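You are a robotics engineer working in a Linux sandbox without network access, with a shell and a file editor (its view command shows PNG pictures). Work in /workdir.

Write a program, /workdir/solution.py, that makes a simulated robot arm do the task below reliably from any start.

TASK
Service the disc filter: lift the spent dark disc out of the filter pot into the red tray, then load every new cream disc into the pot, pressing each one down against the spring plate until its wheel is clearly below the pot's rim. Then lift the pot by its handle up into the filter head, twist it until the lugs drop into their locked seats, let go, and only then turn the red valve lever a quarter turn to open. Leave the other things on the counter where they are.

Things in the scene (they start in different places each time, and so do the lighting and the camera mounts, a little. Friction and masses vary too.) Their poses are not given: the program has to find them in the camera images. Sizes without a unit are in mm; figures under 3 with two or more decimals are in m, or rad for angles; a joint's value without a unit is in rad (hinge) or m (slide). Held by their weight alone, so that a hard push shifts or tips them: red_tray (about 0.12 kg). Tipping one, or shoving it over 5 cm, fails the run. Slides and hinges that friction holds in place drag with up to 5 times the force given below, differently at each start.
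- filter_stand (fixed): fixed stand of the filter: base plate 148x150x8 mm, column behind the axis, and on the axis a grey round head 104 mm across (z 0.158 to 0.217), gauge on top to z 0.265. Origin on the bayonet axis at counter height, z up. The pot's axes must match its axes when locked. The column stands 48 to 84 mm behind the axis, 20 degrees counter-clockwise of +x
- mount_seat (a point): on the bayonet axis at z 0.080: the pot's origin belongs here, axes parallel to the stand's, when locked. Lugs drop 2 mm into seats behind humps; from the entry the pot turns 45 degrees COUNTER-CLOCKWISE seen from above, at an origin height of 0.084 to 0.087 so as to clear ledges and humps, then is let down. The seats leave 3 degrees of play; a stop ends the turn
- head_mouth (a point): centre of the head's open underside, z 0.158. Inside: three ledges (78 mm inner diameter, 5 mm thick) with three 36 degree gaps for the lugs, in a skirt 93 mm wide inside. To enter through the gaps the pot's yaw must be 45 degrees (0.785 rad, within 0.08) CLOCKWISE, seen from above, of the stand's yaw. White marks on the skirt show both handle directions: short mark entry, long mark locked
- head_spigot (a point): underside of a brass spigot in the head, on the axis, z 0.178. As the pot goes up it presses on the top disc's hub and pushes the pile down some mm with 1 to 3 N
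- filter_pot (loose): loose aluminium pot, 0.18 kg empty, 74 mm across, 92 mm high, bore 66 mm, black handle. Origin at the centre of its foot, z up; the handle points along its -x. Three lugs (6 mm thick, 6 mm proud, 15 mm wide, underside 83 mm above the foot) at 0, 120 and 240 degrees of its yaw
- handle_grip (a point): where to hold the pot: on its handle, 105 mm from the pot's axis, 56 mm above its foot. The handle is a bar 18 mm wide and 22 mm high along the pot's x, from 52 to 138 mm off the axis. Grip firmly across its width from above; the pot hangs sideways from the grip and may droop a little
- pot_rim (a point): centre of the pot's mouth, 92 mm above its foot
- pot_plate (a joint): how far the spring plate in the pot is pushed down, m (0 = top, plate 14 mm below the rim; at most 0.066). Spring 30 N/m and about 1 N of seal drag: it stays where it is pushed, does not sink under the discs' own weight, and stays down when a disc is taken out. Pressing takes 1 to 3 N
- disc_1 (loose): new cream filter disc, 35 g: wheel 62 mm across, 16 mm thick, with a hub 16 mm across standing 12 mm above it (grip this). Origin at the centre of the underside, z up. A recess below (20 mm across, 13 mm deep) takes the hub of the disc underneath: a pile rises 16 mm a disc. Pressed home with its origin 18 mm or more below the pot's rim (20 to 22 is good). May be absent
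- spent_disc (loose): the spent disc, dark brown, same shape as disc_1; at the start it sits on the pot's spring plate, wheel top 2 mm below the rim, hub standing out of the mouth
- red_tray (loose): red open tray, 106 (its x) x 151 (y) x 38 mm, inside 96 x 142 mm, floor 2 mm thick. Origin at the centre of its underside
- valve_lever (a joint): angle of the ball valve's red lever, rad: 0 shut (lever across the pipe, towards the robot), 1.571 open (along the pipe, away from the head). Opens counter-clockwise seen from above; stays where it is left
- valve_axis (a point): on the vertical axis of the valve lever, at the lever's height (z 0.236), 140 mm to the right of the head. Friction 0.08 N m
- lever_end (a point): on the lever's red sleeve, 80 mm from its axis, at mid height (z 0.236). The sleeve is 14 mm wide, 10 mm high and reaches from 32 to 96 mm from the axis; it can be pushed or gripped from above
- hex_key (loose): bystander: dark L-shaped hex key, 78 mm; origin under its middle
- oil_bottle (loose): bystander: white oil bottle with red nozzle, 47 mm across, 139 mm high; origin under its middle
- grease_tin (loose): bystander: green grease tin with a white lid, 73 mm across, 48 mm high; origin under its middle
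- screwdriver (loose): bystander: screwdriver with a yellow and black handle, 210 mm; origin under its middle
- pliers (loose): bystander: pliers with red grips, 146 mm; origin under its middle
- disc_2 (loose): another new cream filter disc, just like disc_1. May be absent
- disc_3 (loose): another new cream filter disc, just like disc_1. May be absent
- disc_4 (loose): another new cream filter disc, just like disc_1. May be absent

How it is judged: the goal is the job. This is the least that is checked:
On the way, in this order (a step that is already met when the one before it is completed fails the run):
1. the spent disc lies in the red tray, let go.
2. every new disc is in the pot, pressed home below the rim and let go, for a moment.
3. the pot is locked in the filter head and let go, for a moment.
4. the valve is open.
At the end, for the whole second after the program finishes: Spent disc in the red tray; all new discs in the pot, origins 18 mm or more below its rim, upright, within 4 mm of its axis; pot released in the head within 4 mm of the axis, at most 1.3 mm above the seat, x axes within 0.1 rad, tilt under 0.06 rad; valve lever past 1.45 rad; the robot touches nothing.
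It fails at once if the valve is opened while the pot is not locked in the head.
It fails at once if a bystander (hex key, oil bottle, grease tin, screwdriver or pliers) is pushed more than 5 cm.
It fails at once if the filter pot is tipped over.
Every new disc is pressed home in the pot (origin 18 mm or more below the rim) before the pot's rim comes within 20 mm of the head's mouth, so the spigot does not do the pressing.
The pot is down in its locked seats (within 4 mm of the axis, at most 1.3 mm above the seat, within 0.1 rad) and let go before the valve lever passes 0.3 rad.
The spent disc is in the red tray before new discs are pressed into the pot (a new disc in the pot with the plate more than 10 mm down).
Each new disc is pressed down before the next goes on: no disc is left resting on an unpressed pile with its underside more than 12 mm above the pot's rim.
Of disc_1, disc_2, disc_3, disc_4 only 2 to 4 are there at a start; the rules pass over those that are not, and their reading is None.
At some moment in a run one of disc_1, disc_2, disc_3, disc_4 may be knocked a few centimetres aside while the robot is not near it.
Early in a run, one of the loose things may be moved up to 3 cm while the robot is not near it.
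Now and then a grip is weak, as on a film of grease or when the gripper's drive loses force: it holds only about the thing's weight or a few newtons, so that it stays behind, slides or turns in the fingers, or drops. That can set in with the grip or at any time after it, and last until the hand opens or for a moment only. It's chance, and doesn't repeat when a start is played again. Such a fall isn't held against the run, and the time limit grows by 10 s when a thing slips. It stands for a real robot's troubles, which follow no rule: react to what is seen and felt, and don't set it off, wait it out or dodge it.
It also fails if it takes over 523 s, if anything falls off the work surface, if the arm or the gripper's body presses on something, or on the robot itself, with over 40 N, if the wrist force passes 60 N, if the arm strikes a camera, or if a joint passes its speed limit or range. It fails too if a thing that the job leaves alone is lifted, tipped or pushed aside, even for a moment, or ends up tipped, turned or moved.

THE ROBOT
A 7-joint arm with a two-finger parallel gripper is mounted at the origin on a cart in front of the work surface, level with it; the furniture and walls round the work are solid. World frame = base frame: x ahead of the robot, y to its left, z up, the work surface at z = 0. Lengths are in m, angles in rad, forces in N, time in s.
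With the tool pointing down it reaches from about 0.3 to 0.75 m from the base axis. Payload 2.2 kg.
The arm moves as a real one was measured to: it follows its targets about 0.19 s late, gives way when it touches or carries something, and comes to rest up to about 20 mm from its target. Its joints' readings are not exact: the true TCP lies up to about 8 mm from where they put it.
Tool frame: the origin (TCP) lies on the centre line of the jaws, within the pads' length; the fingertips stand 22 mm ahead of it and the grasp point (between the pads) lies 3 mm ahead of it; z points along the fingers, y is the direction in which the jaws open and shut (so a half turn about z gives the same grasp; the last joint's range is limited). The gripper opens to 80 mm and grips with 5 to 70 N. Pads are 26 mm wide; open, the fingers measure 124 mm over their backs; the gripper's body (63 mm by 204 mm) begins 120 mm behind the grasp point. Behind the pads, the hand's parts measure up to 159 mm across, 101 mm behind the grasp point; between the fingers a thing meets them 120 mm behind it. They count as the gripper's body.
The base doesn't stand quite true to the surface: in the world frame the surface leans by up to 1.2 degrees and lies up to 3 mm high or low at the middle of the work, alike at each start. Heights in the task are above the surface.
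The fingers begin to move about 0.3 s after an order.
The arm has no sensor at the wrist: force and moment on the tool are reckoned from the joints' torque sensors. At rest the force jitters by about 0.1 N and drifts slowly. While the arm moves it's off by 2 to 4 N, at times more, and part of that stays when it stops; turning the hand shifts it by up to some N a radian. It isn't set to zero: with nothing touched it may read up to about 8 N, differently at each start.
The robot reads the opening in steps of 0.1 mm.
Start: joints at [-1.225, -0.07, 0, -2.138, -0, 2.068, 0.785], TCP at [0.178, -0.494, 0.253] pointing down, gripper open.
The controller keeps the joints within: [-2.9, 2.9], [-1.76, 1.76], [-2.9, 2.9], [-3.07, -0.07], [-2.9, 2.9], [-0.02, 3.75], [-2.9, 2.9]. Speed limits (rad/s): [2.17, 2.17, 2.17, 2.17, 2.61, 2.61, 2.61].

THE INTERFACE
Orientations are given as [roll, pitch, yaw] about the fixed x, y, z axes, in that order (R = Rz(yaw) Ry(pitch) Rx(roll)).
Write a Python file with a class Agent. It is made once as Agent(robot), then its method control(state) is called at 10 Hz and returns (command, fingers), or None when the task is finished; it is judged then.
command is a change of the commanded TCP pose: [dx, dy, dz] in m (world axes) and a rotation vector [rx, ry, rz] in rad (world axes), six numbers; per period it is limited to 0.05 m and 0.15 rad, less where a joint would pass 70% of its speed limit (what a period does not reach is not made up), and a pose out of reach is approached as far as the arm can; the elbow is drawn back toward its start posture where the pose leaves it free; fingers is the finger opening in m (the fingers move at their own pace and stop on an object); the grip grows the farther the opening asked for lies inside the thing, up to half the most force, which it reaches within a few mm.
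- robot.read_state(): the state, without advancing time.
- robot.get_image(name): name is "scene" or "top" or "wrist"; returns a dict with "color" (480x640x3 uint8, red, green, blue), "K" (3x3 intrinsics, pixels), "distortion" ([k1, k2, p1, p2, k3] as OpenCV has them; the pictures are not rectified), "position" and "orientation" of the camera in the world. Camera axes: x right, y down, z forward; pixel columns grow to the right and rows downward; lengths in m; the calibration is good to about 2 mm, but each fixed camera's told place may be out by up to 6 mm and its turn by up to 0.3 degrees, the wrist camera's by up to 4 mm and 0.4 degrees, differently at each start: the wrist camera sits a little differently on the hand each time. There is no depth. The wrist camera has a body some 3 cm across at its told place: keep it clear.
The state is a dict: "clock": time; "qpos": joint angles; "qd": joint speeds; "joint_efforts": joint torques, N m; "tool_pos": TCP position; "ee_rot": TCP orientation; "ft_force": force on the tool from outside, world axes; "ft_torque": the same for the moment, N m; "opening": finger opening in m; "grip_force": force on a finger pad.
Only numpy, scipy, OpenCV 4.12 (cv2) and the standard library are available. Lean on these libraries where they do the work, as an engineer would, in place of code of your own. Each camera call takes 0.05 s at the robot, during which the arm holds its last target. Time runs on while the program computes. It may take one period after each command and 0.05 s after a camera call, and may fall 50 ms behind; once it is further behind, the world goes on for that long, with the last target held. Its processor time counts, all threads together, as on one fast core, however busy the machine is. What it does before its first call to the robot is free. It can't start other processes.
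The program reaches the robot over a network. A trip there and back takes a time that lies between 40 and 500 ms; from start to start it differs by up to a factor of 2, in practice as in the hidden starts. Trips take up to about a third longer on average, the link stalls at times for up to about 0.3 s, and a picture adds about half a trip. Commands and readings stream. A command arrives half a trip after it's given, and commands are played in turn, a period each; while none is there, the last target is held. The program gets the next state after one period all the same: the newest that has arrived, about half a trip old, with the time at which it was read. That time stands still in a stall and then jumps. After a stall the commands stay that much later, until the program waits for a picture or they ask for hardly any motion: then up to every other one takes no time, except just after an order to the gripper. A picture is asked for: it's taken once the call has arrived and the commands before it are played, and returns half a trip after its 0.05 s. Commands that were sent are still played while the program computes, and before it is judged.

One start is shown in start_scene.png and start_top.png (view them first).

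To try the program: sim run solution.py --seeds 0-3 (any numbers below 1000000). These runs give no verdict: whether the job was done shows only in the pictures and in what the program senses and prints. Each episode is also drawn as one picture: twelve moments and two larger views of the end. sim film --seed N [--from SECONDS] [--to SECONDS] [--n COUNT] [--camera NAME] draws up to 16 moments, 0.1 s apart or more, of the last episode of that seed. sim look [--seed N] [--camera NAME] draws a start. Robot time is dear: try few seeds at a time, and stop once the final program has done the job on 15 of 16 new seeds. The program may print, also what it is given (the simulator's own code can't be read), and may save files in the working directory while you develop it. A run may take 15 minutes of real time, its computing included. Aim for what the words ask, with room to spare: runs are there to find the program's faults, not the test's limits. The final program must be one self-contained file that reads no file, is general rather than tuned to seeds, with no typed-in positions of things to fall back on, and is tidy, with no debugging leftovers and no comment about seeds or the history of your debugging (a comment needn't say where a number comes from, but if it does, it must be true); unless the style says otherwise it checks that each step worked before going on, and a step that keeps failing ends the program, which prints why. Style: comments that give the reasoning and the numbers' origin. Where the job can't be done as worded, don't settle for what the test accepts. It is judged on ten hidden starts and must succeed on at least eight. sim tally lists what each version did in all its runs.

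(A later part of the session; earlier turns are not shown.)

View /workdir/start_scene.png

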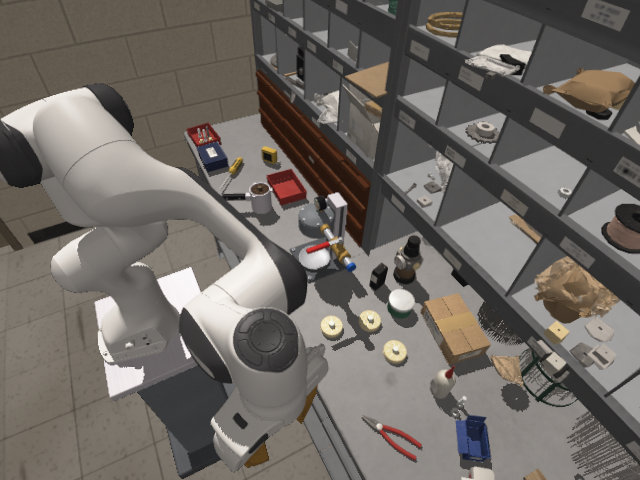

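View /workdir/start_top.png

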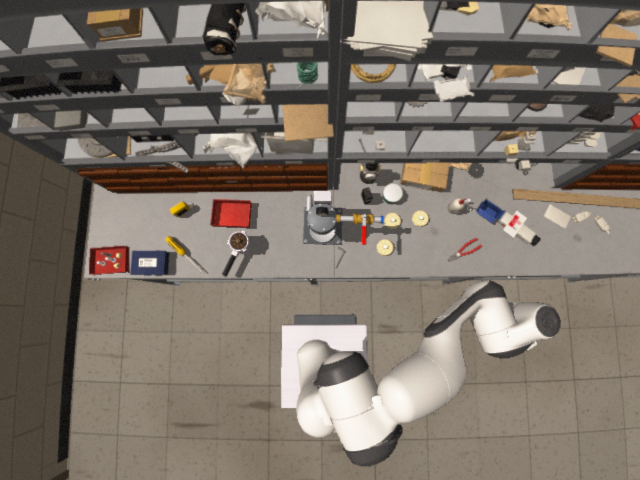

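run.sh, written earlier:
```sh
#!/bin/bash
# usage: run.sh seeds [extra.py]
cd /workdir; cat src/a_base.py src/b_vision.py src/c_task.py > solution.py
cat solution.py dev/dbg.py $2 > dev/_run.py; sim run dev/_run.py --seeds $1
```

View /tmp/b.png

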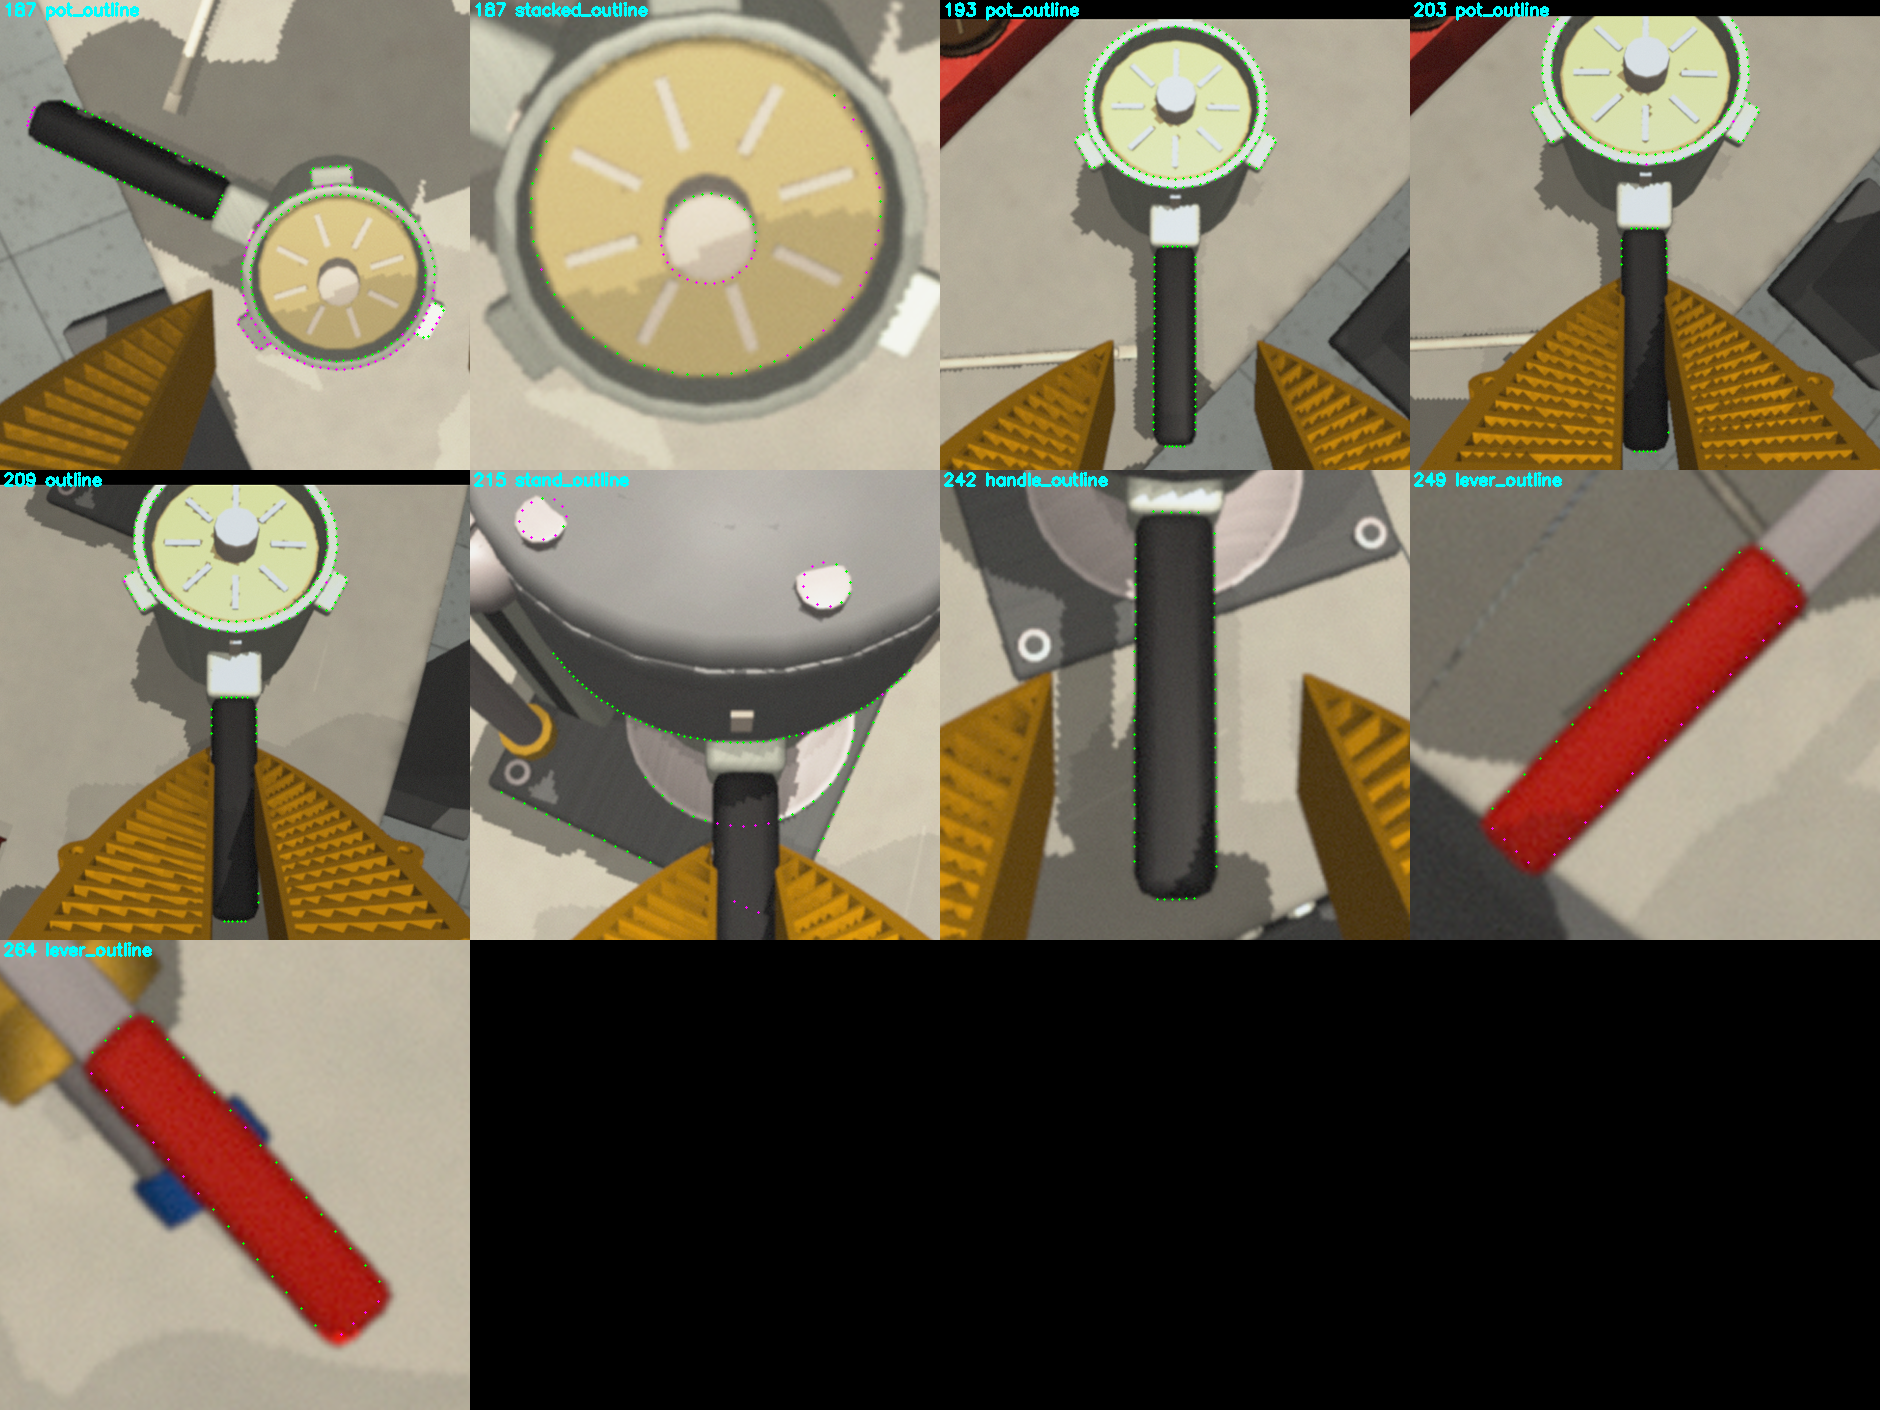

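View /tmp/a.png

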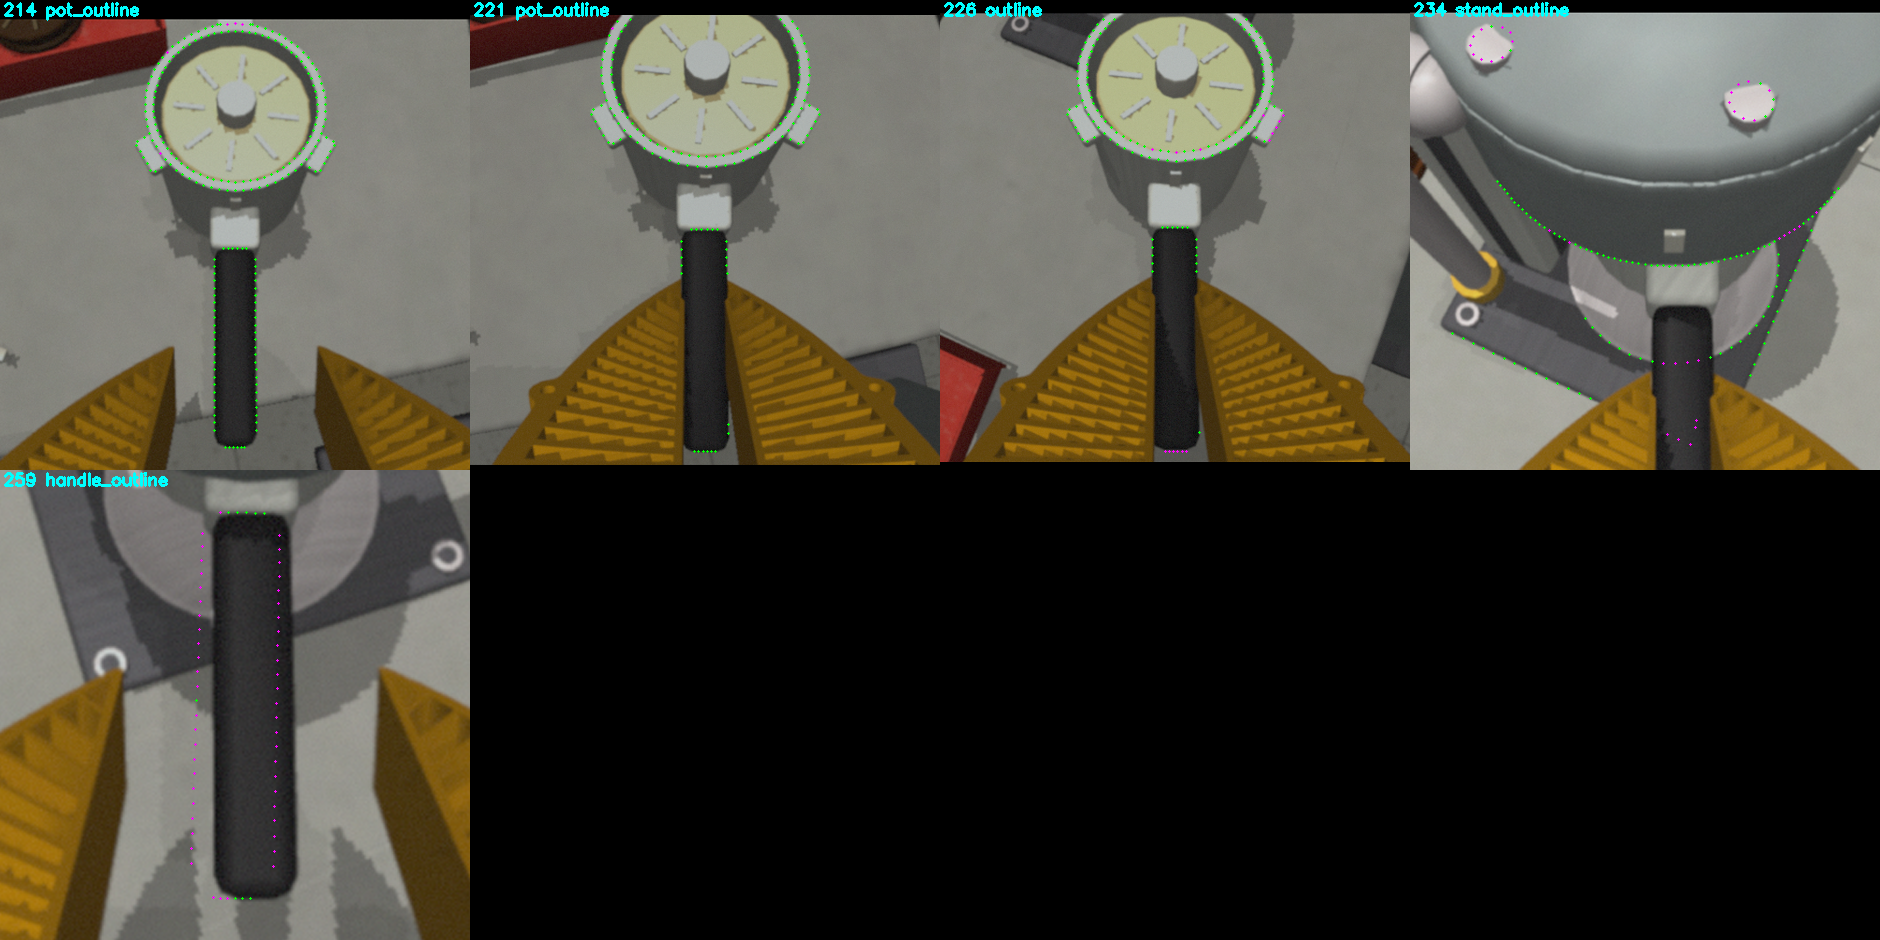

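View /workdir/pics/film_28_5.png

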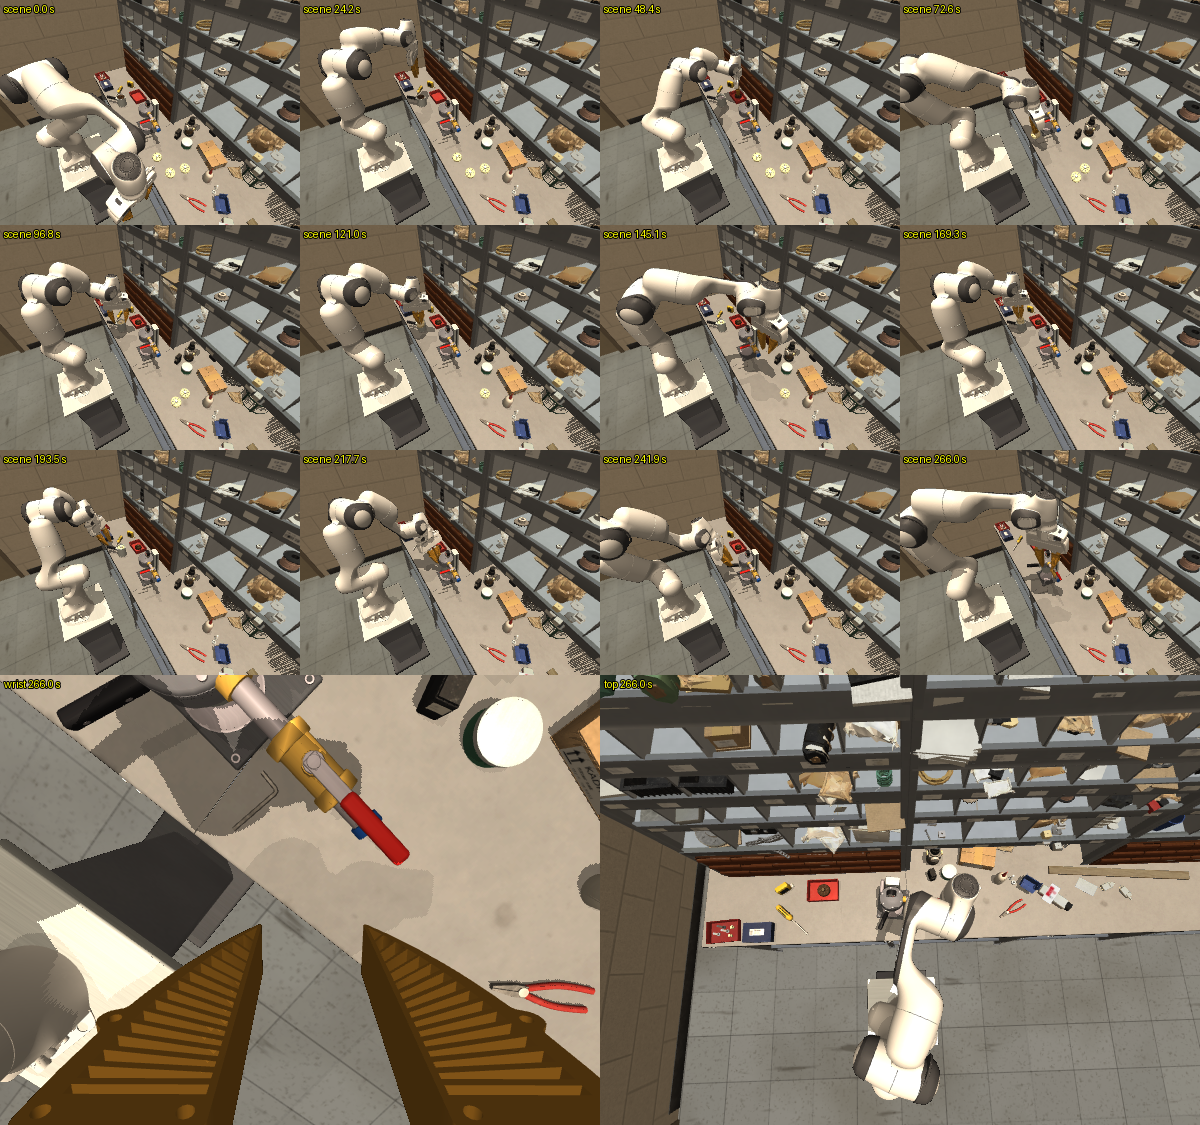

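```bash
cd /workdir && cat src/a_base.py && cat dev/run.sh dev/dbg.py /tmp/ed.py
```

```bash
cd /workdir && cat src/b_vision.py
```

```bash
cd /workdir && cat src/c_task.py
```

```bash
cd /workdir && cat dev/show.py dev/vis.py; ls data dev; sim tally
```

```text
"""Service the disc filter: swap the discs, lock the pot into the head, open the valve.

The job's tolerances are about 2 mm, while the arm's readings are out by up to 8 mm.  So the top
camera only says where to look.  Every pose that is acted on is measured with the wrist camera
close to where it is used, and the errors of the readings cancel.  Lengths are in m, angles in
rad, poses are 4x4 matrices in the world as the joint readings see it.  Sizes of the parts are
those of the task description unless a comment says otherwise.
"""
from collections import deque, namedtuple
from functools import cached_property, partial
from itertools import chain

import cv2
import numpy as np
from numpy.linalg import inv
from scipy.interpolate import PchipInterpolator
from scipy.ndimage import gaussian_filter1d, map_coordinates
from scipy.optimize import brentq, least_squares
from scipy.spatial.transform import Rotation

PERIOD = 0.1

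# Hand, in the tool frame.
TIP, GRASP_POINT, PAD_HALF, OPEN = 0.022, 0.003, 0.013, 0.080
# Discs.
WHEEL_R, WHEEL_H, HUB_R, HUB_TOP = 0.031, 0.016, 0.008, 0.028
# Pot.
POT_R, BORE_R, RIM, HANDLE_Z = 0.037, 0.033, 0.092, 0.056
# Stand.  Its pose is kept in the frame of its base plate, with the shut lever along -x.  The
# column is straight behind in that frame, so the pot's locked yaw is 20 degrees clockwise of it;
# the white marks on the skirt show the same.
HEAD_R, MOUTH, SEAT, DISH_TOP = 0.052, 0.158, 0.080, 0.018
LOCKED_YAW, ENTRY_YAW = np.radians(-20), np.radians(-20 - 45)
VALVE = np.array([0.0, -0.140, 0.236])
# The cell, measured in the camera pictures: the part of the counter that is searched, between
# its front edge and the shelves, and within the arm's reach to either side.
FRONT_X, SHELF_X, SIDE_Y = 0.325, 0.695, 0.62


class Trouble(Exception):
    """A step went wrong in a way that another try may mend."""


class GiveUp(Exception):
    """The job cannot go on."""


# ------------------------------------------------------------------ geometry

def pose(p=(0, 0, 0), rotvec=(0, 0, 0)):
    T = np.eye(4)
    T[:3, :3] = Rotation.from_rotvec(rotvec).as_matrix()
    T[:3, 3] = p
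    return T


def pose_rpy(p, rpy):
    return pose(p, Rotation.from_euler("xyz", rpy).as_rotvec())


def shift(x=0.0, y=0.0, z=0.0):
    return pose((x, y, z))


def turn(angle):
    return pose(rotvec=(0, 0, angle))


def apply(T, points):
    return np.asarray(points) @ T[:3, :3].T + T[:3, 3]


def difference(A, B):
    """Displacement and rotation vector, in world axes, that take B to A."""
    return np.r_[A[:3, 3] - B[:3, 3], Rotation.from_matrix(A[:3, :3] @ B[:3, :3].T).as_rotvec()]


def displaced(T, step):
    """T after a displacement and a rotation about its own origin, both in world axes."""
    out = pose(T[:3, 3] + step[:3], step[3:])
    out[:3, :3] = out[:3, :3] @ T[:3, :3]
    return out


def yaw_of(T):
    return np.arctan2(T[1, 0], T[0, 0])


def wrap(angle):
    return (angle + np.pi) % (2 * np.pi) - np.pi


def tilt_of(T):
    return np.arccos(np.clip(T[2, 2], -1, 1))


def upright(p, yaw=0.0):
    """Pose of a thing that stands on the counter, whose lean was measured at under 0.01 rad."""
    return pose(p, (0, 0, yaw))


def hand_down(yaw, lean=0.0):
    """Tool pointing down; with a lean the hand tips away from the camera's side (tool +x)."""
    return pose_rpy((0, 0, 0), (np.pi, -lean, yaw))


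def coordinates(T):
    """Place, roll, pitch and yaw of a tool that points roughly down.  The yaw is counted within
    the last joint's range, so that interpolating it turns the hand the way it can go."""
    roll, pitch, yaw = Rotation.from_matrix(T[:3, :3]).as_euler("xyz")
    return np.r_[T[:3, 3], roll % (2 * np.pi), pitch, wrap(yaw - 0.8) + 0.8]


def raised(T, height):
    return shift(z=height) @ T


def lowest_tip(tool):
    return apply(tool, [(PAD_HALF, 0, TIP), (-PAD_HALF, 0, TIP)])[:, 2].min()


# ------------------------------------------------------------------ the arm

class Arm:
    """Makes the measured tool pose follow a reference pose, despite friction and delay.

    Left alone, the arm sticks 3 to 10 mm short of its target.  Logged steps and ramps fit, to
    about 1 mrad, springs at the joints and at the flange that pull on joints with dry friction.
    So the command leads the reference by the stretch that just overcomes the friction in the
    direction each joint has to go, and an integrator takes up the rest.
    """

    # The Franka arm's link table (a, d, alpha); it reproduces the reported tool pose.
    LINKS = ((0, .333, 0), (0, 0, -np.pi / 2), (0, .316, np.pi / 2), (.0825, 0, np.pi / 2),
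             (-.0825, .384, -np.pi / 2), (0, 0, np.pi / 2), (.088, 0, np.pi / 2))
    FLANGE, TOOL = 0.107, pose((0, 0, 0.2903), (0, 0, -0.785))
    START = np.array([-1.225, -0.07, 0, -2.138, 0, 2.068, 0.785])
    SPEED_LIMIT = np.array([2.17, 2.17, 2.17, 2.17, 2.61, 2.61, 2.61])
    # From the fit.  Friction and UNBALANCE are in N m, SAG is in N at the tool.
    JOINT_K = np.array([40, 30, 50, 25, 35, 25, 10.0])
    FLANGE_K = np.array([400, 400, 400, 15, 15, 15.0])
    FRICTION, FRICTION_PER_LOAD = np.array([.57, .53, .53, .47, .79, .55, .34]), 0.0135
    UNBALANCE, SAG = np.array([.03, -.33, .26, .07, .01, .11, -.02]), 3.8
    ELBOW_PULL = 0.05 * np.array([0, 1, 1, 1, 1, 1, 0])     # per period, towards START
    SHARE = 0.95           # making up for more than the true friction would make the arm hunt
    REVERSAL = 0.0002      # wanted joint travel over which the lead builds up
    GAIN = 0.25            # per period, on the error less the corrections still on their way
    DELAY = (4, 10)        # least and most periods between a command and its effect on the readings
    SLACK = np.array([.0002] * 3 + [.002] * 3)              # errors not worth a joint's reversal

    def __init__(self):
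        self.command = self.kinematics(self.START)[0]
        self.reference = None
        self.history = deque(maxlen=self.DELAY[1])
        self.pending = deque([np.zeros(6)], maxlen=self.DELAY[1] - 2)
        self.side = np.zeros(7)                 # share of each joint's friction that is taken up
        self.bias = np.zeros(6)
        self.load = (0.0, np.zeros(3))          # weight carried, N, and where in the tool frame

    @classmethod
    def kinematics(cls, q):
        """Tool pose, and the Jacobians of the tool and of the flange."""
        T, frames = np.eye(4), []
        for (a, d, alpha), angle in zip(cls.LINKS, q):
            c, s, ca, sa = np.cos(angle), np.sin(angle), np.cos(alpha), np.sin(alpha)
            T = T @ [[c, -s, 0, a], [s * ca, c * ca, -sa, -d * sa], [s * sa, c * sa, ca, d * ca], [0, 0, 0, 1]]
            frames.append(T)
        axes, origins = np.array(frames)[:, :3, 2], np.array(frames)[:, :3, 3]
        points = apply(T, [cls.TOOL[:3, 3], (0, 0, cls.FLANGE)])
        return T @ cls.TOOL, *(np.vstack([np.cross(axes, p - origins).T, axes.T]) for p in points)

    @classmethod
    def reaches(cls, T):
        """Whether pose T keeps joints 4 and 7, the ones that limit this job, 0.08 rad within range."""
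        q = np.r_[np.arctan2(T[1, 3], T[0, 3]), cls.START[1:]]
        q[6] = q[0] + cls.START[6] - coordinates(T)[5]
        for _ in range(12):
            tool, J, _ = cls.kinematics(q)
            J[:, 2] = 0
            q = q + np.linalg.pinv(J) @ difference(T, tool)
        return np.linalg.norm(difference(T, tool)) < 1e-3 and q[3] > -2.99 and abs(q[6]) < 2.82

    def speed_shares(self, references):
        """For each reference, the largest share of a joint's speed limit it will take to get there."""
        q, shares, last = self.state["qpos"], [], self.reference
        for T in references:
            tool, J, _ = self.kinematics(q)
            J_inv = np.linalg.pinv(J)
            elbow = (np.eye(7) - J_inv @ J) @ (2 * self.ELBOW_PULL * (self.START - q))
            shares.append(np.max(np.abs(J_inv @ difference(T, last)) / self.SPEED_LIMIT) / PERIOD)
            q, last = q + J_inv @ difference(T, tool) + elbow, T
        return np.array(shares)

    def rebase(self):
        """Away from all contact, what the integrator holds is commanded motion that the controller
        cut short.  Booking it as such keeps it when the integrator is next cleared."""
        self.command = displaced(self.command, -self.bias)
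        self.bias = np.zeros(6)

    def sense(self, state):
        self.state = state
        self.tool = pose_rpy(state["tool_pos"], state["ee_rot"])
        if self.reference is None:
            self.reference = self.tool
            self.history.extend([self.tool] * self.DELAY[1])

    def error(self):
        """Error against the nearest of the references that may be in effect just now."""
        errors = [difference(T, self.tool) for T in list(self.history)[:1 - self.DELAY[0]]]
        return min(errors, key=lambda e: np.linalg.norm(e / self.SLACK))

    def correction(self, reference, axes):
        """The integrator's step.  It rests during fast moves, where lag swamps the error."""
        fix = np.zeros(6)
        recent = difference(reference, self.history[0])
        if np.linalg.norm(recent[:3]) < 0.016 and np.linalg.norm(recent[3:]) < 0.15:
            error = self.error()
            error = np.clip(error - np.clip(error, -self.SLACK, self.SLACK), -40 * self.SLACK, 40 * self.SLACK)
            left = error - np.sum(self.pending, axis=0)
            fix = self.GAIN * np.where(left * error > 0, left, 0) * axes
            limit = np.array([0.03] * 3 + [0.06] * 3)       # some 15 N and 2 N m
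            fix = np.clip(self.bias + fix, -limit, limit) - self.bias
        self.pending.append(fix)
        self.bias = self.bias + fix
        return fix

    def step(self, reference, axes):
        """Command for this period; `axes` has a 1 for each world axis whose error is integrated."""
        q = self.state["qpos"]
        _, J, J_flange = self.kinematics(q)
        give = inv(np.diag(self.JOINT_K) + J_flange.T @ (self.FLANGE_K[:, None] * J_flange))
        friction = self.SHARE * (self.FRICTION + self.FRICTION_PER_LOAD * np.abs(self.state["joint_efforts"]))
        wanted = np.linalg.pinv(J) @ (difference(reference, self.reference) + self.correction(reference, axes))

        # The elbow's self-motion cannot be commanded, yet it decides which way joints 1 and 3
        # run: find the amount of it that agrees with the controller's own pull on the elbow.
        free = np.linalg.svd(J)[2][-1]
        pull = free @ (self.ELBOW_PULL * (self.START - q - give @ (friction * self.side)))

        def side_after(swing):
            return np.clip(self.side + (wanted + swing * free) / self.REVERSAL, -1, 1)

        self.side = side_after(brentq(
            lambda swing: swing + free @ give @ (friction * (side_after(swing) - self.side)) - pull, -1, 1))

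        weight, centre = self.load
        carried = J.T @ np.r_[0, 0, weight, np.cross(reference[:3, :3] @ centre, (0, 0, weight))]
        lead = give @ (friction * self.side + self.UNBALANCE + self.SAG * J[2] + carried)
        change = difference(displaced(reference, J @ lead + self.bias), self.command)
        # The controller drops what exceeds its limits, so stay inside them and send the rest later.
        change /= max(1, np.linalg.norm(change[:3]) / 0.045, np.linalg.norm(change[3:]) / 0.14,
                      np.max(np.abs(np.linalg.pinv(J) @ change) / self.SPEED_LIMIT) / (0.6 * PERIOD))
        self.command, self.reference = displaced(self.command, change), reference
        self.history.append(reference)
        return change

#!/bin/bash
# usage: run.sh seeds [extra.py]
cd /workdir; cat src/a_base.py src/b_vision.py src/c_task.py > solution.py
cat solution.py dev/dbg.py $2 > dev/_run.py; sim run dev/_run.py --seeds $1

# ---- development logging
import pickle as _pk, traceback as _tb, sys as _sys
_L={'log':[],'fits':[],'views':[],'say':[]}
_vi=View.__init__
def _vinit(self,shot):
    _vi(self,shot); self.id=len(_L['views']); _L['views'].append([shot,self,_A[0].arm.state['clock']])
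View.__init__=_vinit
_fit=fit
def fit(views,outline,T,spread,prior=None,**k):
    r=_fit(views,outline,T,spread,prior,**k)
    vis=[]
    for v in views:
        P,px,n,ch,sg=visible_edges(v,outline,r.pose)
        off,w=nearest_edges(v,px,n,ch,sg,1.5) if len(P) else (np.zeros(0),np.zeros(0))
        vis.append((v.id,px,(w>0)&(abs(off)<1)))
    _L['fits'].append((_A[0].arm.state['clock'],getattr(outline,'__name__',None) or outline.func.__name__,T,r.pose,r.support,r.count,vis,np.array(spread),prior))
    return r
_A=[]
_Agent=Agent
class Agent(_Agent):
    def __init__(s,robot):
        super().__init__(robot); _A.append(s)
    def say(s,t):
        _L['say'].append((s.arm.state['clock'],t)); super().say(t)
    def dump(s):
        _L['views']=[(a,v.camera,v.tool,v.free,t) for a,v,t in _L['views']]; _L['mount']=(s.told_mount,s.mount)
        name='r_%d'%int(_L['views'][1][0]['position'][0]*1e6); print(name)
        _pk.dump(_L,open('/workdir/data/'+name+'.pkl','wb'))
    def control(s,st):
        try: r=super().control(st)
        except Exception: _tb.print_exc(file=_sys.stdout); r=None
        if st['clock']>515: r=None
        if r is None: s.dump(); return None
        g=s.steps; names=[]
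        while g is not None and hasattr(g,'gi_code'): names.append(g.gi_code.co_name); g=g.gi_yieldfrom
        _L['log'].append((st,s.arm.reference,s.arm.bias.copy(),s.fingers,'/'.join(names[2:]),r[0]))
        return r
def edit(path,*pairs):
    s=open(path).read()
    for a,b in zip(pairs[::2],pairs[1::2]):
        if isinstance(a,tuple):
            i=s.index(a[0]); j=s.index(a[1],i+1) if a[1] else len(s); s=s[:i]+b+s[j:]
        else:
            assert a in s,a
            s=s.replace(a,b)
    open(path,'w').write(s)
```

```text

# ------------------------------------------------------------------ pictures

class View:
    """One picture with its camera pose."""

    def __init__(self, shot):
        self.rgb = shot["color"].astype(np.float32)
        self.K, self.distortion = np.asarray(shot["K"], float), np.asarray(shot["distortion"], float)
        self.camera = pose_rpy(shot["position"], shot["orientation"])
        self.tool = None                                    # wrist pictures only
        self.free = np.ones(self.rgb.shape[:2], np.uint8)   # 0 where the fingers are in the way

    def project(self, points):
        """Pixels of world points.  The lens model folds back far outside the picture: clip there."""
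        local = apply(inv(self.camera), points)
        rays = np.clip(local[:, :2] / np.maximum(local[:, 2:], 0.02), -1.1, 1.1)
        rays = np.c_[rays, np.ones(len(rays))]
        return cv2.projectPoints(rays, np.zeros(3), np.zeros(3), self.K, self.distortion)[0].reshape(-1, 2)

    def on_plane(self, pixels, z):
        """World points at height z that are seen at the given pixels."""
        rays = cv2.undistortPoints(np.asarray(pixels, float).reshape(-1, 1, 2), self.K, self.distortion)
        rays = np.c_[rays.reshape(-1, 2), np.ones(len(rays))] @ self.camera[:3, :3].T
        eye = self.camera[:3, 3]
        return eye + rays * (z - eye[2]) / rays[:, 2:]

    def sees(self, pixels, margin=3):
        height, width = self.free.shape
        inside = np.all((pixels >= margin) & (pixels < [width - margin, height - margin]), axis=1)
        u, v = np.where(inside[:, None], pixels, 0).astype(int).T
        return inside & (self.free[v, u] > 0)

    def colours(self, points):
        """White-balanced colours at those of the world points that are in sight."""
        pixels = self.project(points)
        u, v = pixels[self.sees(pixels)].round().astype(int).T
        return self.balanced[v, u]

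    def hide(self, pixels):
        """Marks the pixels' convex hull, and the blur round it, as hiding what lies behind."""
        hull = cv2.convexHull(pixels.round().astype(np.int32))
        cv2.fillConvexPoly(self.free, hull, 0)
        cv2.polylines(self.free, [hull], True, 0, 7)

    def hide_fingers(self, opening):
        for side in (1, -1):
            back, near, far, pad = self.project(apply(self.tool, finger_corners(opening, side)))
            self.hide(np.array([near, far, near + 10 * (back - near), far + 4 * (pad - far)]))

    @cached_property
    def balanced(self):
        """The picture with the grey counter, which fills most of it, scaled to (1, 1, 1)."""
        pixels = self.rgb[::8, ::8].reshape(-1, 3)
        grey = pixels[(np.ptp(pixels, axis=1) < 0.27 * pixels.max(axis=1)) & (pixels[:, 1] > 70)]
        return cv2.GaussianBlur(self.rgb, (0, 0), 0.7) / np.percentile(grey, 65, axis=0).astype(np.float32)

    @cached_property
    def channels(self):
        """The pictures that outlines are sought in, by name."""
        red, green, blue = np.moveaxis(self.balanced, 2, 0)
        # Cream is told from grey by its lack of blue, in light and shade alike.  Strong light
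        # bleaches it to white, so being clearly brighter than the counter counts too.
        cream = np.maximum((green - blue) / (green + 0.05) / 0.2, (green - 1.08) / 0.15)
        return {"green": green, "blue": blue, "cream": 0.5 * np.clip(cream, 0, 1),
                "red": np.clip(red - green, 0, None)}


# ------------------------------------------------------------------ outlines of the parts
# An outline is a list of Edges in the part's frame.  Tangents run counter-clockwise, seen from
# the camera, round the side that is meant; sign is +1 if that side is the brighter one in the
# channel, -1 if it is the darker one, and 0 if that depends on the light.  Sizes that are not in
# the description, and the tenths by which bevelled edges seem to differ from it, come from
# fitting the outlines to many wrist pictures at once.

Edges = namedtuple("Edges", "points tangents channel sign")


def around(radius, z, angles):
    return np.c_[radius * np.cos(angles), radius * np.sin(angles), z + 0 * angles]


def circle(count):
    return np.linspace(-np.pi, np.pi, count, endpoint=False)


def arc(radius, z, angles, channel, sign, centre=(0, 0, 0)):
    return Edges(around(radius, z, angles) + centre, around(1.0, 0, angles + np.pi / 2), channel, sign)


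def line(a, b, count, channel, sign):
    along = np.subtract(b, a) / np.linalg.norm(np.subtract(b, a))
    return Edges(np.linspace(a, b, count), np.tile(along, (count, 1)), channel, sign)


def faces(eye, radius, angles):
    """Where the wall of an upright cylinder faces the eye."""
    return eye[0] * np.cos(angles) + eye[1] * np.sin(angles) > radius


def bar_sides(x0, x1, y, half_width, low, high, eye, count, channel, sign):
    """The two long sides of a bar along x: the foot of a side that is seen, else its top."""
    edges = []
    for side in (1, -1):
        edge = y + side * half_width
        z = low if side * (eye[1] - edge) > 0 else high
        edges.append(line(*[(x, edge, z) for x in (x1, x0)[::side]], count, channel, sign))
    return edges


def finger_corners(opening, side):
    """A fingertip as the camera sees it: a point up its back, the near and the far corner of the
    tip, and a point up its pad.  The back's slope and the few tenths by which the blurred outline
    stands proud were measured in the pictures.  Touching things that the camera had measured
    showed that the visible corners lie 3.5 mm short of where the fingers make contact."""
    x, y, z = PAD_HALF + 0.0003, side * (opening / 2 - 0.0002), TIP - 0.0035
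    return np.array([(x, y + side * 0.0155, z - 0.029), (x, y, z), (-x, y, z), (-x, y, z - 0.05)])


def finger_outline(opening, _eye):
    edges = []
    for side in (1, -1):
        corners = finger_corners(opening, side)[::side]
        edges += [line(0.88 * a + 0.12 * b, 0.12 * a + 0.88 * b, 14, "blue", -1)
                  for a, b in zip(corners, corners[1:])]
    return edges


def disc_outline(eye, channel="cream", sign=1):
    """Silhouette of the wheel, whose edges are bevelled by about 1 mm."""
    angles = circle(90)
    z = np.where(faces(eye, WHEEL_R, angles), 0.001, WHEEL_H - 0.001)
    return [arc(WHEEL_R - 0.0002, z, angles, channel, sign)]


def spent_outline(eye):
    return disc_outline(eye, "blue", -1)


def hub_outline(_eye):
    """The white top of a new disc's hub."""
    return [arc(HUB_R - 0.0001, HUB_TOP, circle(32), "blue", 1)]


def stacked_outline(eye):
    """A new disc down in the pot, where the rim hides the near side of the wheel."""
    angles = circle(72)
    return hub_outline(eye) + [arc(WHEEL_R - 0.0005, WHEEL_H - 0.001, angles[~faces(eye, WHEEL_R + 0.02, angles)], "green", 1)]


def rim_outline(_eye):
    """The bare aluminium of the rim is bluer than anything in or round the pot."""
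    return [arc(POT_R - 0.0004, RIM, circle(72), "blue", 1), arc(BORE_R + 0.0001, RIM, circle(72), "blue", -1)]


def handle_outline(eye):
    """The handle's corners are rounded, so its silhouette lies only 6 mm above or below its middle."""
    low, high = HANDLE_Z - 0.006, HANDLE_Z + 0.006
    return bar_sides(-0.132, -0.058, 0, 0.0089, low, high, eye, 24, "green", -1) + [
        line((-0.054, -0.005, high + 0.004), (-0.054, 0.005, high + 0.004), 6, "green", -1),
        line((-0.139, 0.004, high), (-0.139, -0.004, high), 6, "green", -1)]


def pot_outline(eye):
    edges = rim_outline(eye) + handle_outline(eye)
    for angle in circle(3) + np.pi:
        lug = apply(turn(angle) @ shift(z=0.0885), [(.0385, -.0074, 0), (.0415, -.0074, 0), (.0429, -.006, 0),
                                                    (.0429, .006, 0), (.0415, .0074, 0), (.0385, .0074, 0)])
        edges += [line(a, b, count, "blue", 1) for a, b, count in zip(lug[::2], lug[1::2], (2, 5, 2))]
    return edges


def lever_outline(eye):
    """The lever's red sleeve, in a frame on the valve's axis; shut, it points along -x."""
    return bar_sides(-0.092, -0.036, 0, 0.006, -0.003, 0.003, eye, 16, "red", 1) + [
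        line((-0.0952, 0.004, 0), (-0.0952, -0.004, 0), 4, "red", 1),
        line((-0.0331, -0.004, 0.004), (-0.0331, 0.004, 0.004), 4, "red", 1)]


def past_head(edges, eye):
    """Those points of the edges, in the stand's frame, that the head does not hide from the eye."""
    kept = []
    for e in edges:
        passing = [e.points + (eye - e.points) * (z - e.points[:, 2:]) / (eye[2] - e.points[:, 2:]) for z in (MOUTH, 0.205)]
        clear = np.min(np.linalg.norm(np.array(passing)[..., :2], axis=2), axis=0) > HEAD_R + 0.002
        kept.append(e._replace(points=e.points[clear], tangents=e.tangents[clear]))
    return kept


def head_outline(eye):
    """The skirt's lower edge and the white bolt heads on top."""
    angles = np.radians(np.linspace(60, 250, 120))
    edges = [arc(HEAD_R - 0.0003, MOUTH, angles[faces(eye, HEAD_R + 0.004, angles)], "green", 0)]
    return edges + [arc(0.0035, 0, circle(12), "green", 1, centre)
                    for centre in around(0.0432, 0.210, np.radians([70, 130, 190, 250]))]


def base_outline(eye):
    """The dark base plate, the light dish on it, and the white rings of its front bolts."""
    edges = bar_sides(-0.054, 0.08, -0.0004, 0.075, 0.001, 0.007, eye, 24, "green", -1) + [
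        line((-0.0612, 0.068, 0.001), (-0.0612, -0.068, 0.001), 24, "green", -1),
        arc(0.0501, DISH_TOP, np.radians(np.linspace(60, 300, 40)), "green", 1, (-0.0051, -0.0005, 0))]
    edges += [arc(0.0057, 0.0125, circle(10), "green", 1, (-0.0514, y, 0)) for y in (0.0638, -0.0645)]
    return past_head(edges, eye)


def moved(edges, T):
    return [e._replace(points=apply(T, e.points), tangents=e.tangents @ T[:3, :3].T) for e in edges]


def stand_outline(eye):
    return head_outline(eye) + base_outline(eye) + moved(lever_outline(eye - VALVE), shift(*VALVE))


def tray_outline(eye):
    """A frame on the tray's underside; its two pairs of sides are those of two crossed bars."""
    across = turn(np.pi / 2)
    return (bar_sides(-0.045, 0.045, 0, 0.0755, 0.002, 0.038, eye, 20, "red", 1)
            + moved(bar_sides(-0.068, 0.068, 0, 0.053, 0.002, 0.038, apply(inv(across), eye), 30, "red", 1), across))


# ------------------------------------------------------------------ fitting outlines to pictures

Fit = namedtuple("Fit", "pose support count")    # share of `count` points in sight that lie on an edge


def visible_edges(view, outline, T):
    """The outline's points that are in sight, their pixels and outward normals, and what to seek."""
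    edges = outline(apply(inv(T), view.camera[:3, 3]))
    points, tangents = np.vstack([e.points for e in edges]), np.vstack([e.tangents for e in edges])
    channel = np.concatenate([[e.channel] * len(e.points) for e in edges])
    sign = np.concatenate([[e.sign] * len(e.points) for e in edges])
    pixels = view.project(apply(T, points))
    along = view.project(apply(T, points + 1e-4 * tangents)) - pixels
    normals = np.c_[-along[:, 1], along[:, 0]] / (np.linalg.norm(along, axis=1, keepdims=True) + 1e-12)
    seen = view.sees(pixels)
    return points[seen], pixels[seen], normals[seen], channel[seen], sign[seen]


def strength(drop, sign):
    """Rates a drop in brightness per pixel from 0 to 1, so that faint edges in shade count too."""
    drop = np.where(sign == 0, np.abs(drop), np.maximum(drop * sign, 0))
    return drop / (drop + 0.025)


def nearest_edges(view, pixels, normals, channel, sign, reach):
    """For each point, the offset along its normal of the best edge within reach, and its strength."""
    offsets = np.arange(-reach - 1.5, reach + 1.51, 0.25)
    along = np.c_[normals[:, 1], -normals[:, 0]]
    samples = (pixels[:, None, None] + offsets[:, None, None] * normals[:, None, None]
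               + np.array([-1.5, 0, 1.5])[:, None] * along[:, None, None])
    profile = np.zeros((len(pixels), len(offsets)))
    for name in set(channel):
        part = samples[channel == name]
        profile[channel == name] = map_coordinates(view.channels[name], [part[..., 1], part[..., 0]],
                                                   order=1, mode="nearest").mean(axis=2)
    rating = strength(-4 * gaussian_filter1d(profile, 2, axis=1, order=1, mode="nearest"), sign[:, None])
    peak = (rating >= np.roll(rating, 1, axis=1)) & (rating > np.roll(rating, -1, axis=1)) & (np.abs(offsets) <= reach)
    best = np.argmax(peak * rating * np.exp(-0.5 * (offsets / reach) ** 2), axis=1)
    found = (peak * rating)[np.arange(len(best)), best]
    return offsets[best], np.where(found > 0.25, found, 0)


def slide_search(view, outline, T, distance):
    """T moved sideways, by up to `distance`, to where the outline best lies on edges, and the score."""
    points, pixels, normals, channel, sign = visible_edges(view, outline, T)
    if len(points) < 12:
        return T, 0.0
    centre = apply(T, points).mean(axis=0)
    reach = int(distance * view.K[0, 0] / np.linalg.norm(centre - view.camera[:3, 3])) + 1
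    slopes = {name: [cv2.copyMakeBorder(-cv2.Sobel(view.channels[name], cv2.CV_32F, *d, scale=1 / 8) * view.free,
                                        *[reach + 1] * 4, cv2.BORDER_CONSTANT) for d in ((1, 0), (0, 1))]
              for name in set(channel)}
    score = 0
    for (u, v), normal, name, s in list(zip(pixels.round().astype(int) + 1, normals, channel, sign))[::2]:
        du, dv = (slope[v:v + 2 * reach + 1, u:u + 2 * reach + 1] for slope in slopes[name])
        score = score + strength(du * float(normal[0]) + dv * float(normal[1]), s)
    _, best, _, place = cv2.minMaxLoc(cv2.GaussianBlur(score, (0, 0), 1.0))
    there = view.on_plane(view.project([centre])[0] + place - reach, centre[2])[0]
    return shift(*(there - centre)) @ T, 2 * best / len(points)


def fit(views, outline, T, spread, prior=None, reaches=(5, 3, 2, 1.5)):
    """Refines pose T so that the outline lies on edges in all views.

    `spread` holds the standard deviations of the six ways, in the part's own axes, in which it
    may differ from `prior` (T unless given).  Shadows give false edges, hence the robust loss.
    """
    prior = T if prior is None else prior
    spread = np.maximum(spread, 1e-6)
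    x = difference(inv(prior) @ T, np.eye(4)) / spread * (spread > 1e-6)

    def placed(x):
        return prior @ pose(*np.split(x * spread, 2))

    def misses(x):
        return np.concatenate([np.sum((view.project(apply(placed(x), points)) - targets) * normals, axis=1)
                               for view, points, targets, normals, _ in matches])

    for reach in reaches:
        matches = []
        for view in views:
            points, pixels, normals, channel, sign = visible_edges(view, outline, placed(x))
            if len(points):
                offsets, weights = nearest_edges(view, pixels, normals, channel, sign, reach)
                matches.append((view, points, pixels + offsets[:, None] * normals, normals, weights))
        if not matches:
            return Fit(T, 0.0, 0)
        weights = np.concatenate([m[4] for m in matches])
        scale = reach / 3           # Cauchy's loss on the pixels, a plain square on the prior

        def residuals(step):
            miss = misses(x + step) / scale
            return np.r_[weights * np.sign(miss) * np.sqrt(np.log1p(miss ** 2)) * scale, x + step]

        x = x + least_squares(residuals, np.zeros(6), method="lm", ftol=1e-3, max_nfev=50).x
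    return Fit(placed(x), np.mean((weights > 0) & (np.abs(misses(x)) < 1.0)), len(weights))


def spread(along=0.0, up=0.0, tilt=0.0, yaw=0.0):
    return np.array([along, along, up, tilt, tilt, yaw])


def handle_yaw(view, pot):
    """The pot's pose turned about its axis to where its black handle is."""
    def darkness(T):
        middle, beside = (view.colours(apply(T, [(x, s * y, HANDLE_Z + 0.008) for s in (1, -1)
                                                 for x in np.linspace(-0.125, -0.06, 8)])) for y in (0.004, 0.018))
        if min(len(middle), len(beside)) < 5:
            return -np.inf
        return np.log(np.median(beside.max(axis=1)) / (np.percentile(middle.max(axis=1), 80) + 0.02))
    turns = circle(120)
    dark = np.array([darkness(pot @ turn(a)) for a in turns])
    if dark.max() < 0.4:
        return pot
    best = turns[np.argmax(dark)]
    near = (dark > 0.7 * dark.max()) & (np.abs(wrap(turns - best)) < 0.2)
    return pot @ turn(best + wrap(turns[near] - best).mean())


# ------------------------------------------------------------------ the top camera

class CounterMap:
    """The top picture resampled onto a level plane at height z, in cells of 2 mm."""

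    CELL = 0.002

    def __init__(self, view, z):
        self.z = z
        x, y = np.meshgrid(np.arange(FRONT_X - 0.03, SHELF_X + 0.02, self.CELL),
                           np.arange(-SIDE_Y, SIDE_Y, self.CELL), indexing="ij")
        self.points = np.dstack([x, y, np.full_like(x, z)])
        pixels = view.project(self.points.reshape(-1, 3)).reshape(*x.shape, 2).astype(np.float32)
        rgb = cv2.remap(view.rgb, pixels, None, cv2.INTER_LINEAR) + 1
        self.red, self.green, self.blue = np.moveaxis(rgb / np.median(rgb, axis=(0, 1)), 2, 0)

    def rectangles(self, mask):
        """Centre, length, width, direction of the length, and how full it is, of each blob."""
        for contour in cv2.findContours(mask.astype(np.uint8), cv2.RETR_EXTERNAL, cv2.CHAIN_APPROX_NONE)[0]:
            (column, row), (a, b), _ = cv2.minAreaRect(contour)
            if min(a, b) >= 2:
                m = cv2.moments(contour)
                yield (self.points[0, 0] + (row * self.CELL, column * self.CELL, 0),
                       max(a, b) * self.CELL, min(a, b) * self.CELL,
                       0.5 * np.arctan2(2 * m["mu11"], m["mu02"] - m["mu20"]), m["m00"] / (a * b))

    def red_rectangles(self):
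        return self.rectangles((self.red > 1.7 * self.green) & (self.red > 0.5))

    def ring(self, image, radius, count=16):
        """The image as seen from each cell at `count` points on a circle round it."""
        offsets = (around(radius, 0, circle(count))[:, :2] / self.CELL).round().astype(int)
        return np.array([np.roll(image, -offset, axis=(0, 1)) for offset in offsets])

    def peaks(self, score, least):
        """Places of the score's separate maxima, best first."""
        score, found = cv2.GaussianBlur(score.astype(np.float32), (0, 0), 0.8), []
        while score.max() > least and len(found) < 8:
            column, row = cv2.minMaxLoc(score)[3]
            found.append(self.points[row, column])
            cv2.circle(score, (column, row), int(0.05 / self.CELL), 0, -1)
        return found


def find_tray(top):
    for centre, length, width, direction, full in CounterMap(top, 0.03).red_rectangles():
        if 0.125 < length < 0.175 and 0.085 < width < 0.125 and full > 0.7:
            return upright(centre * (1, 1, 0), direction % np.pi - np.pi / 2)
    raise Trouble("no red tray in the top picture")


def find_stand(top):
    """The shut lever is the only red bar of its size, and it lies along the stand's x."""
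    for centre, length, width, direction, full in CounterMap(top, VALVE[2]).red_rectangles():
        if 0.055 < length < 0.078 and 0.009 < width < 0.024 and full > 0.7 and abs(direction) < 0.6:
            return upright(centre, direction) @ shift(0.064) @ shift(*-VALVE)
    raise Trouble("no shut valve lever in the top picture")


def find_spent(top, z):
    """Place on the counter under the spent disc, whose top is at height z: a dark brown round."""
    plane = CounterMap(top, z)
    brown = np.float32((plane.red > 1.12 * plane.blue) & (plane.red < 2.2 * plane.blue) & (plane.green < 0.7))
    step = np.sort(plane.ring(plane.red, 0.036) - plane.ring(plane.red, 0.026), axis=0)[3]
    found = plane.peaks(plane.ring(brown, 0.02).mean(axis=0) * step, 0.05)
    if not found:
        raise Trouble("no spent disc in the top picture")
    return found[0] * (1, 1, 0)


def find_discs(top):
    """Centres of cream rounds of the wheel's size.  The tin's white lid is too wide to pass, and
    brass and the tools' yellow are too deep a colour."""
    plane = CounterMap(top, WHEEL_H)
    yellow = (plane.green - plane.blue) / plane.green
    pale = np.float32((yellow < 0.42) & (plane.red < 1.15 * plane.green))
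    cream = np.clip(np.maximum(yellow / 0.12, (plane.green - 1.06) / 0.12), 0, 1) * pale
    inside = np.minimum(plane.ring(cream, 0.025), plane.ring(cream, 0.016))
    tinted = np.median(np.maximum(plane.ring(yellow, 0.030), plane.ring(yellow, 0.026)) - plane.ring(yellow, 0.040), axis=0)
    # Discs score 0.8 or more, with a tint of 0.04 or more; white things 0.65 and 0.02 at most.
    score = (inside * (1 - plane.ring(cream, 0.037))).mean(axis=0) * np.clip(0.7 + 10 * tinted, 0.5, 1.1)
    return [p * (1, 1, 0) for p in plane.peaks(score, 0.62)]
```

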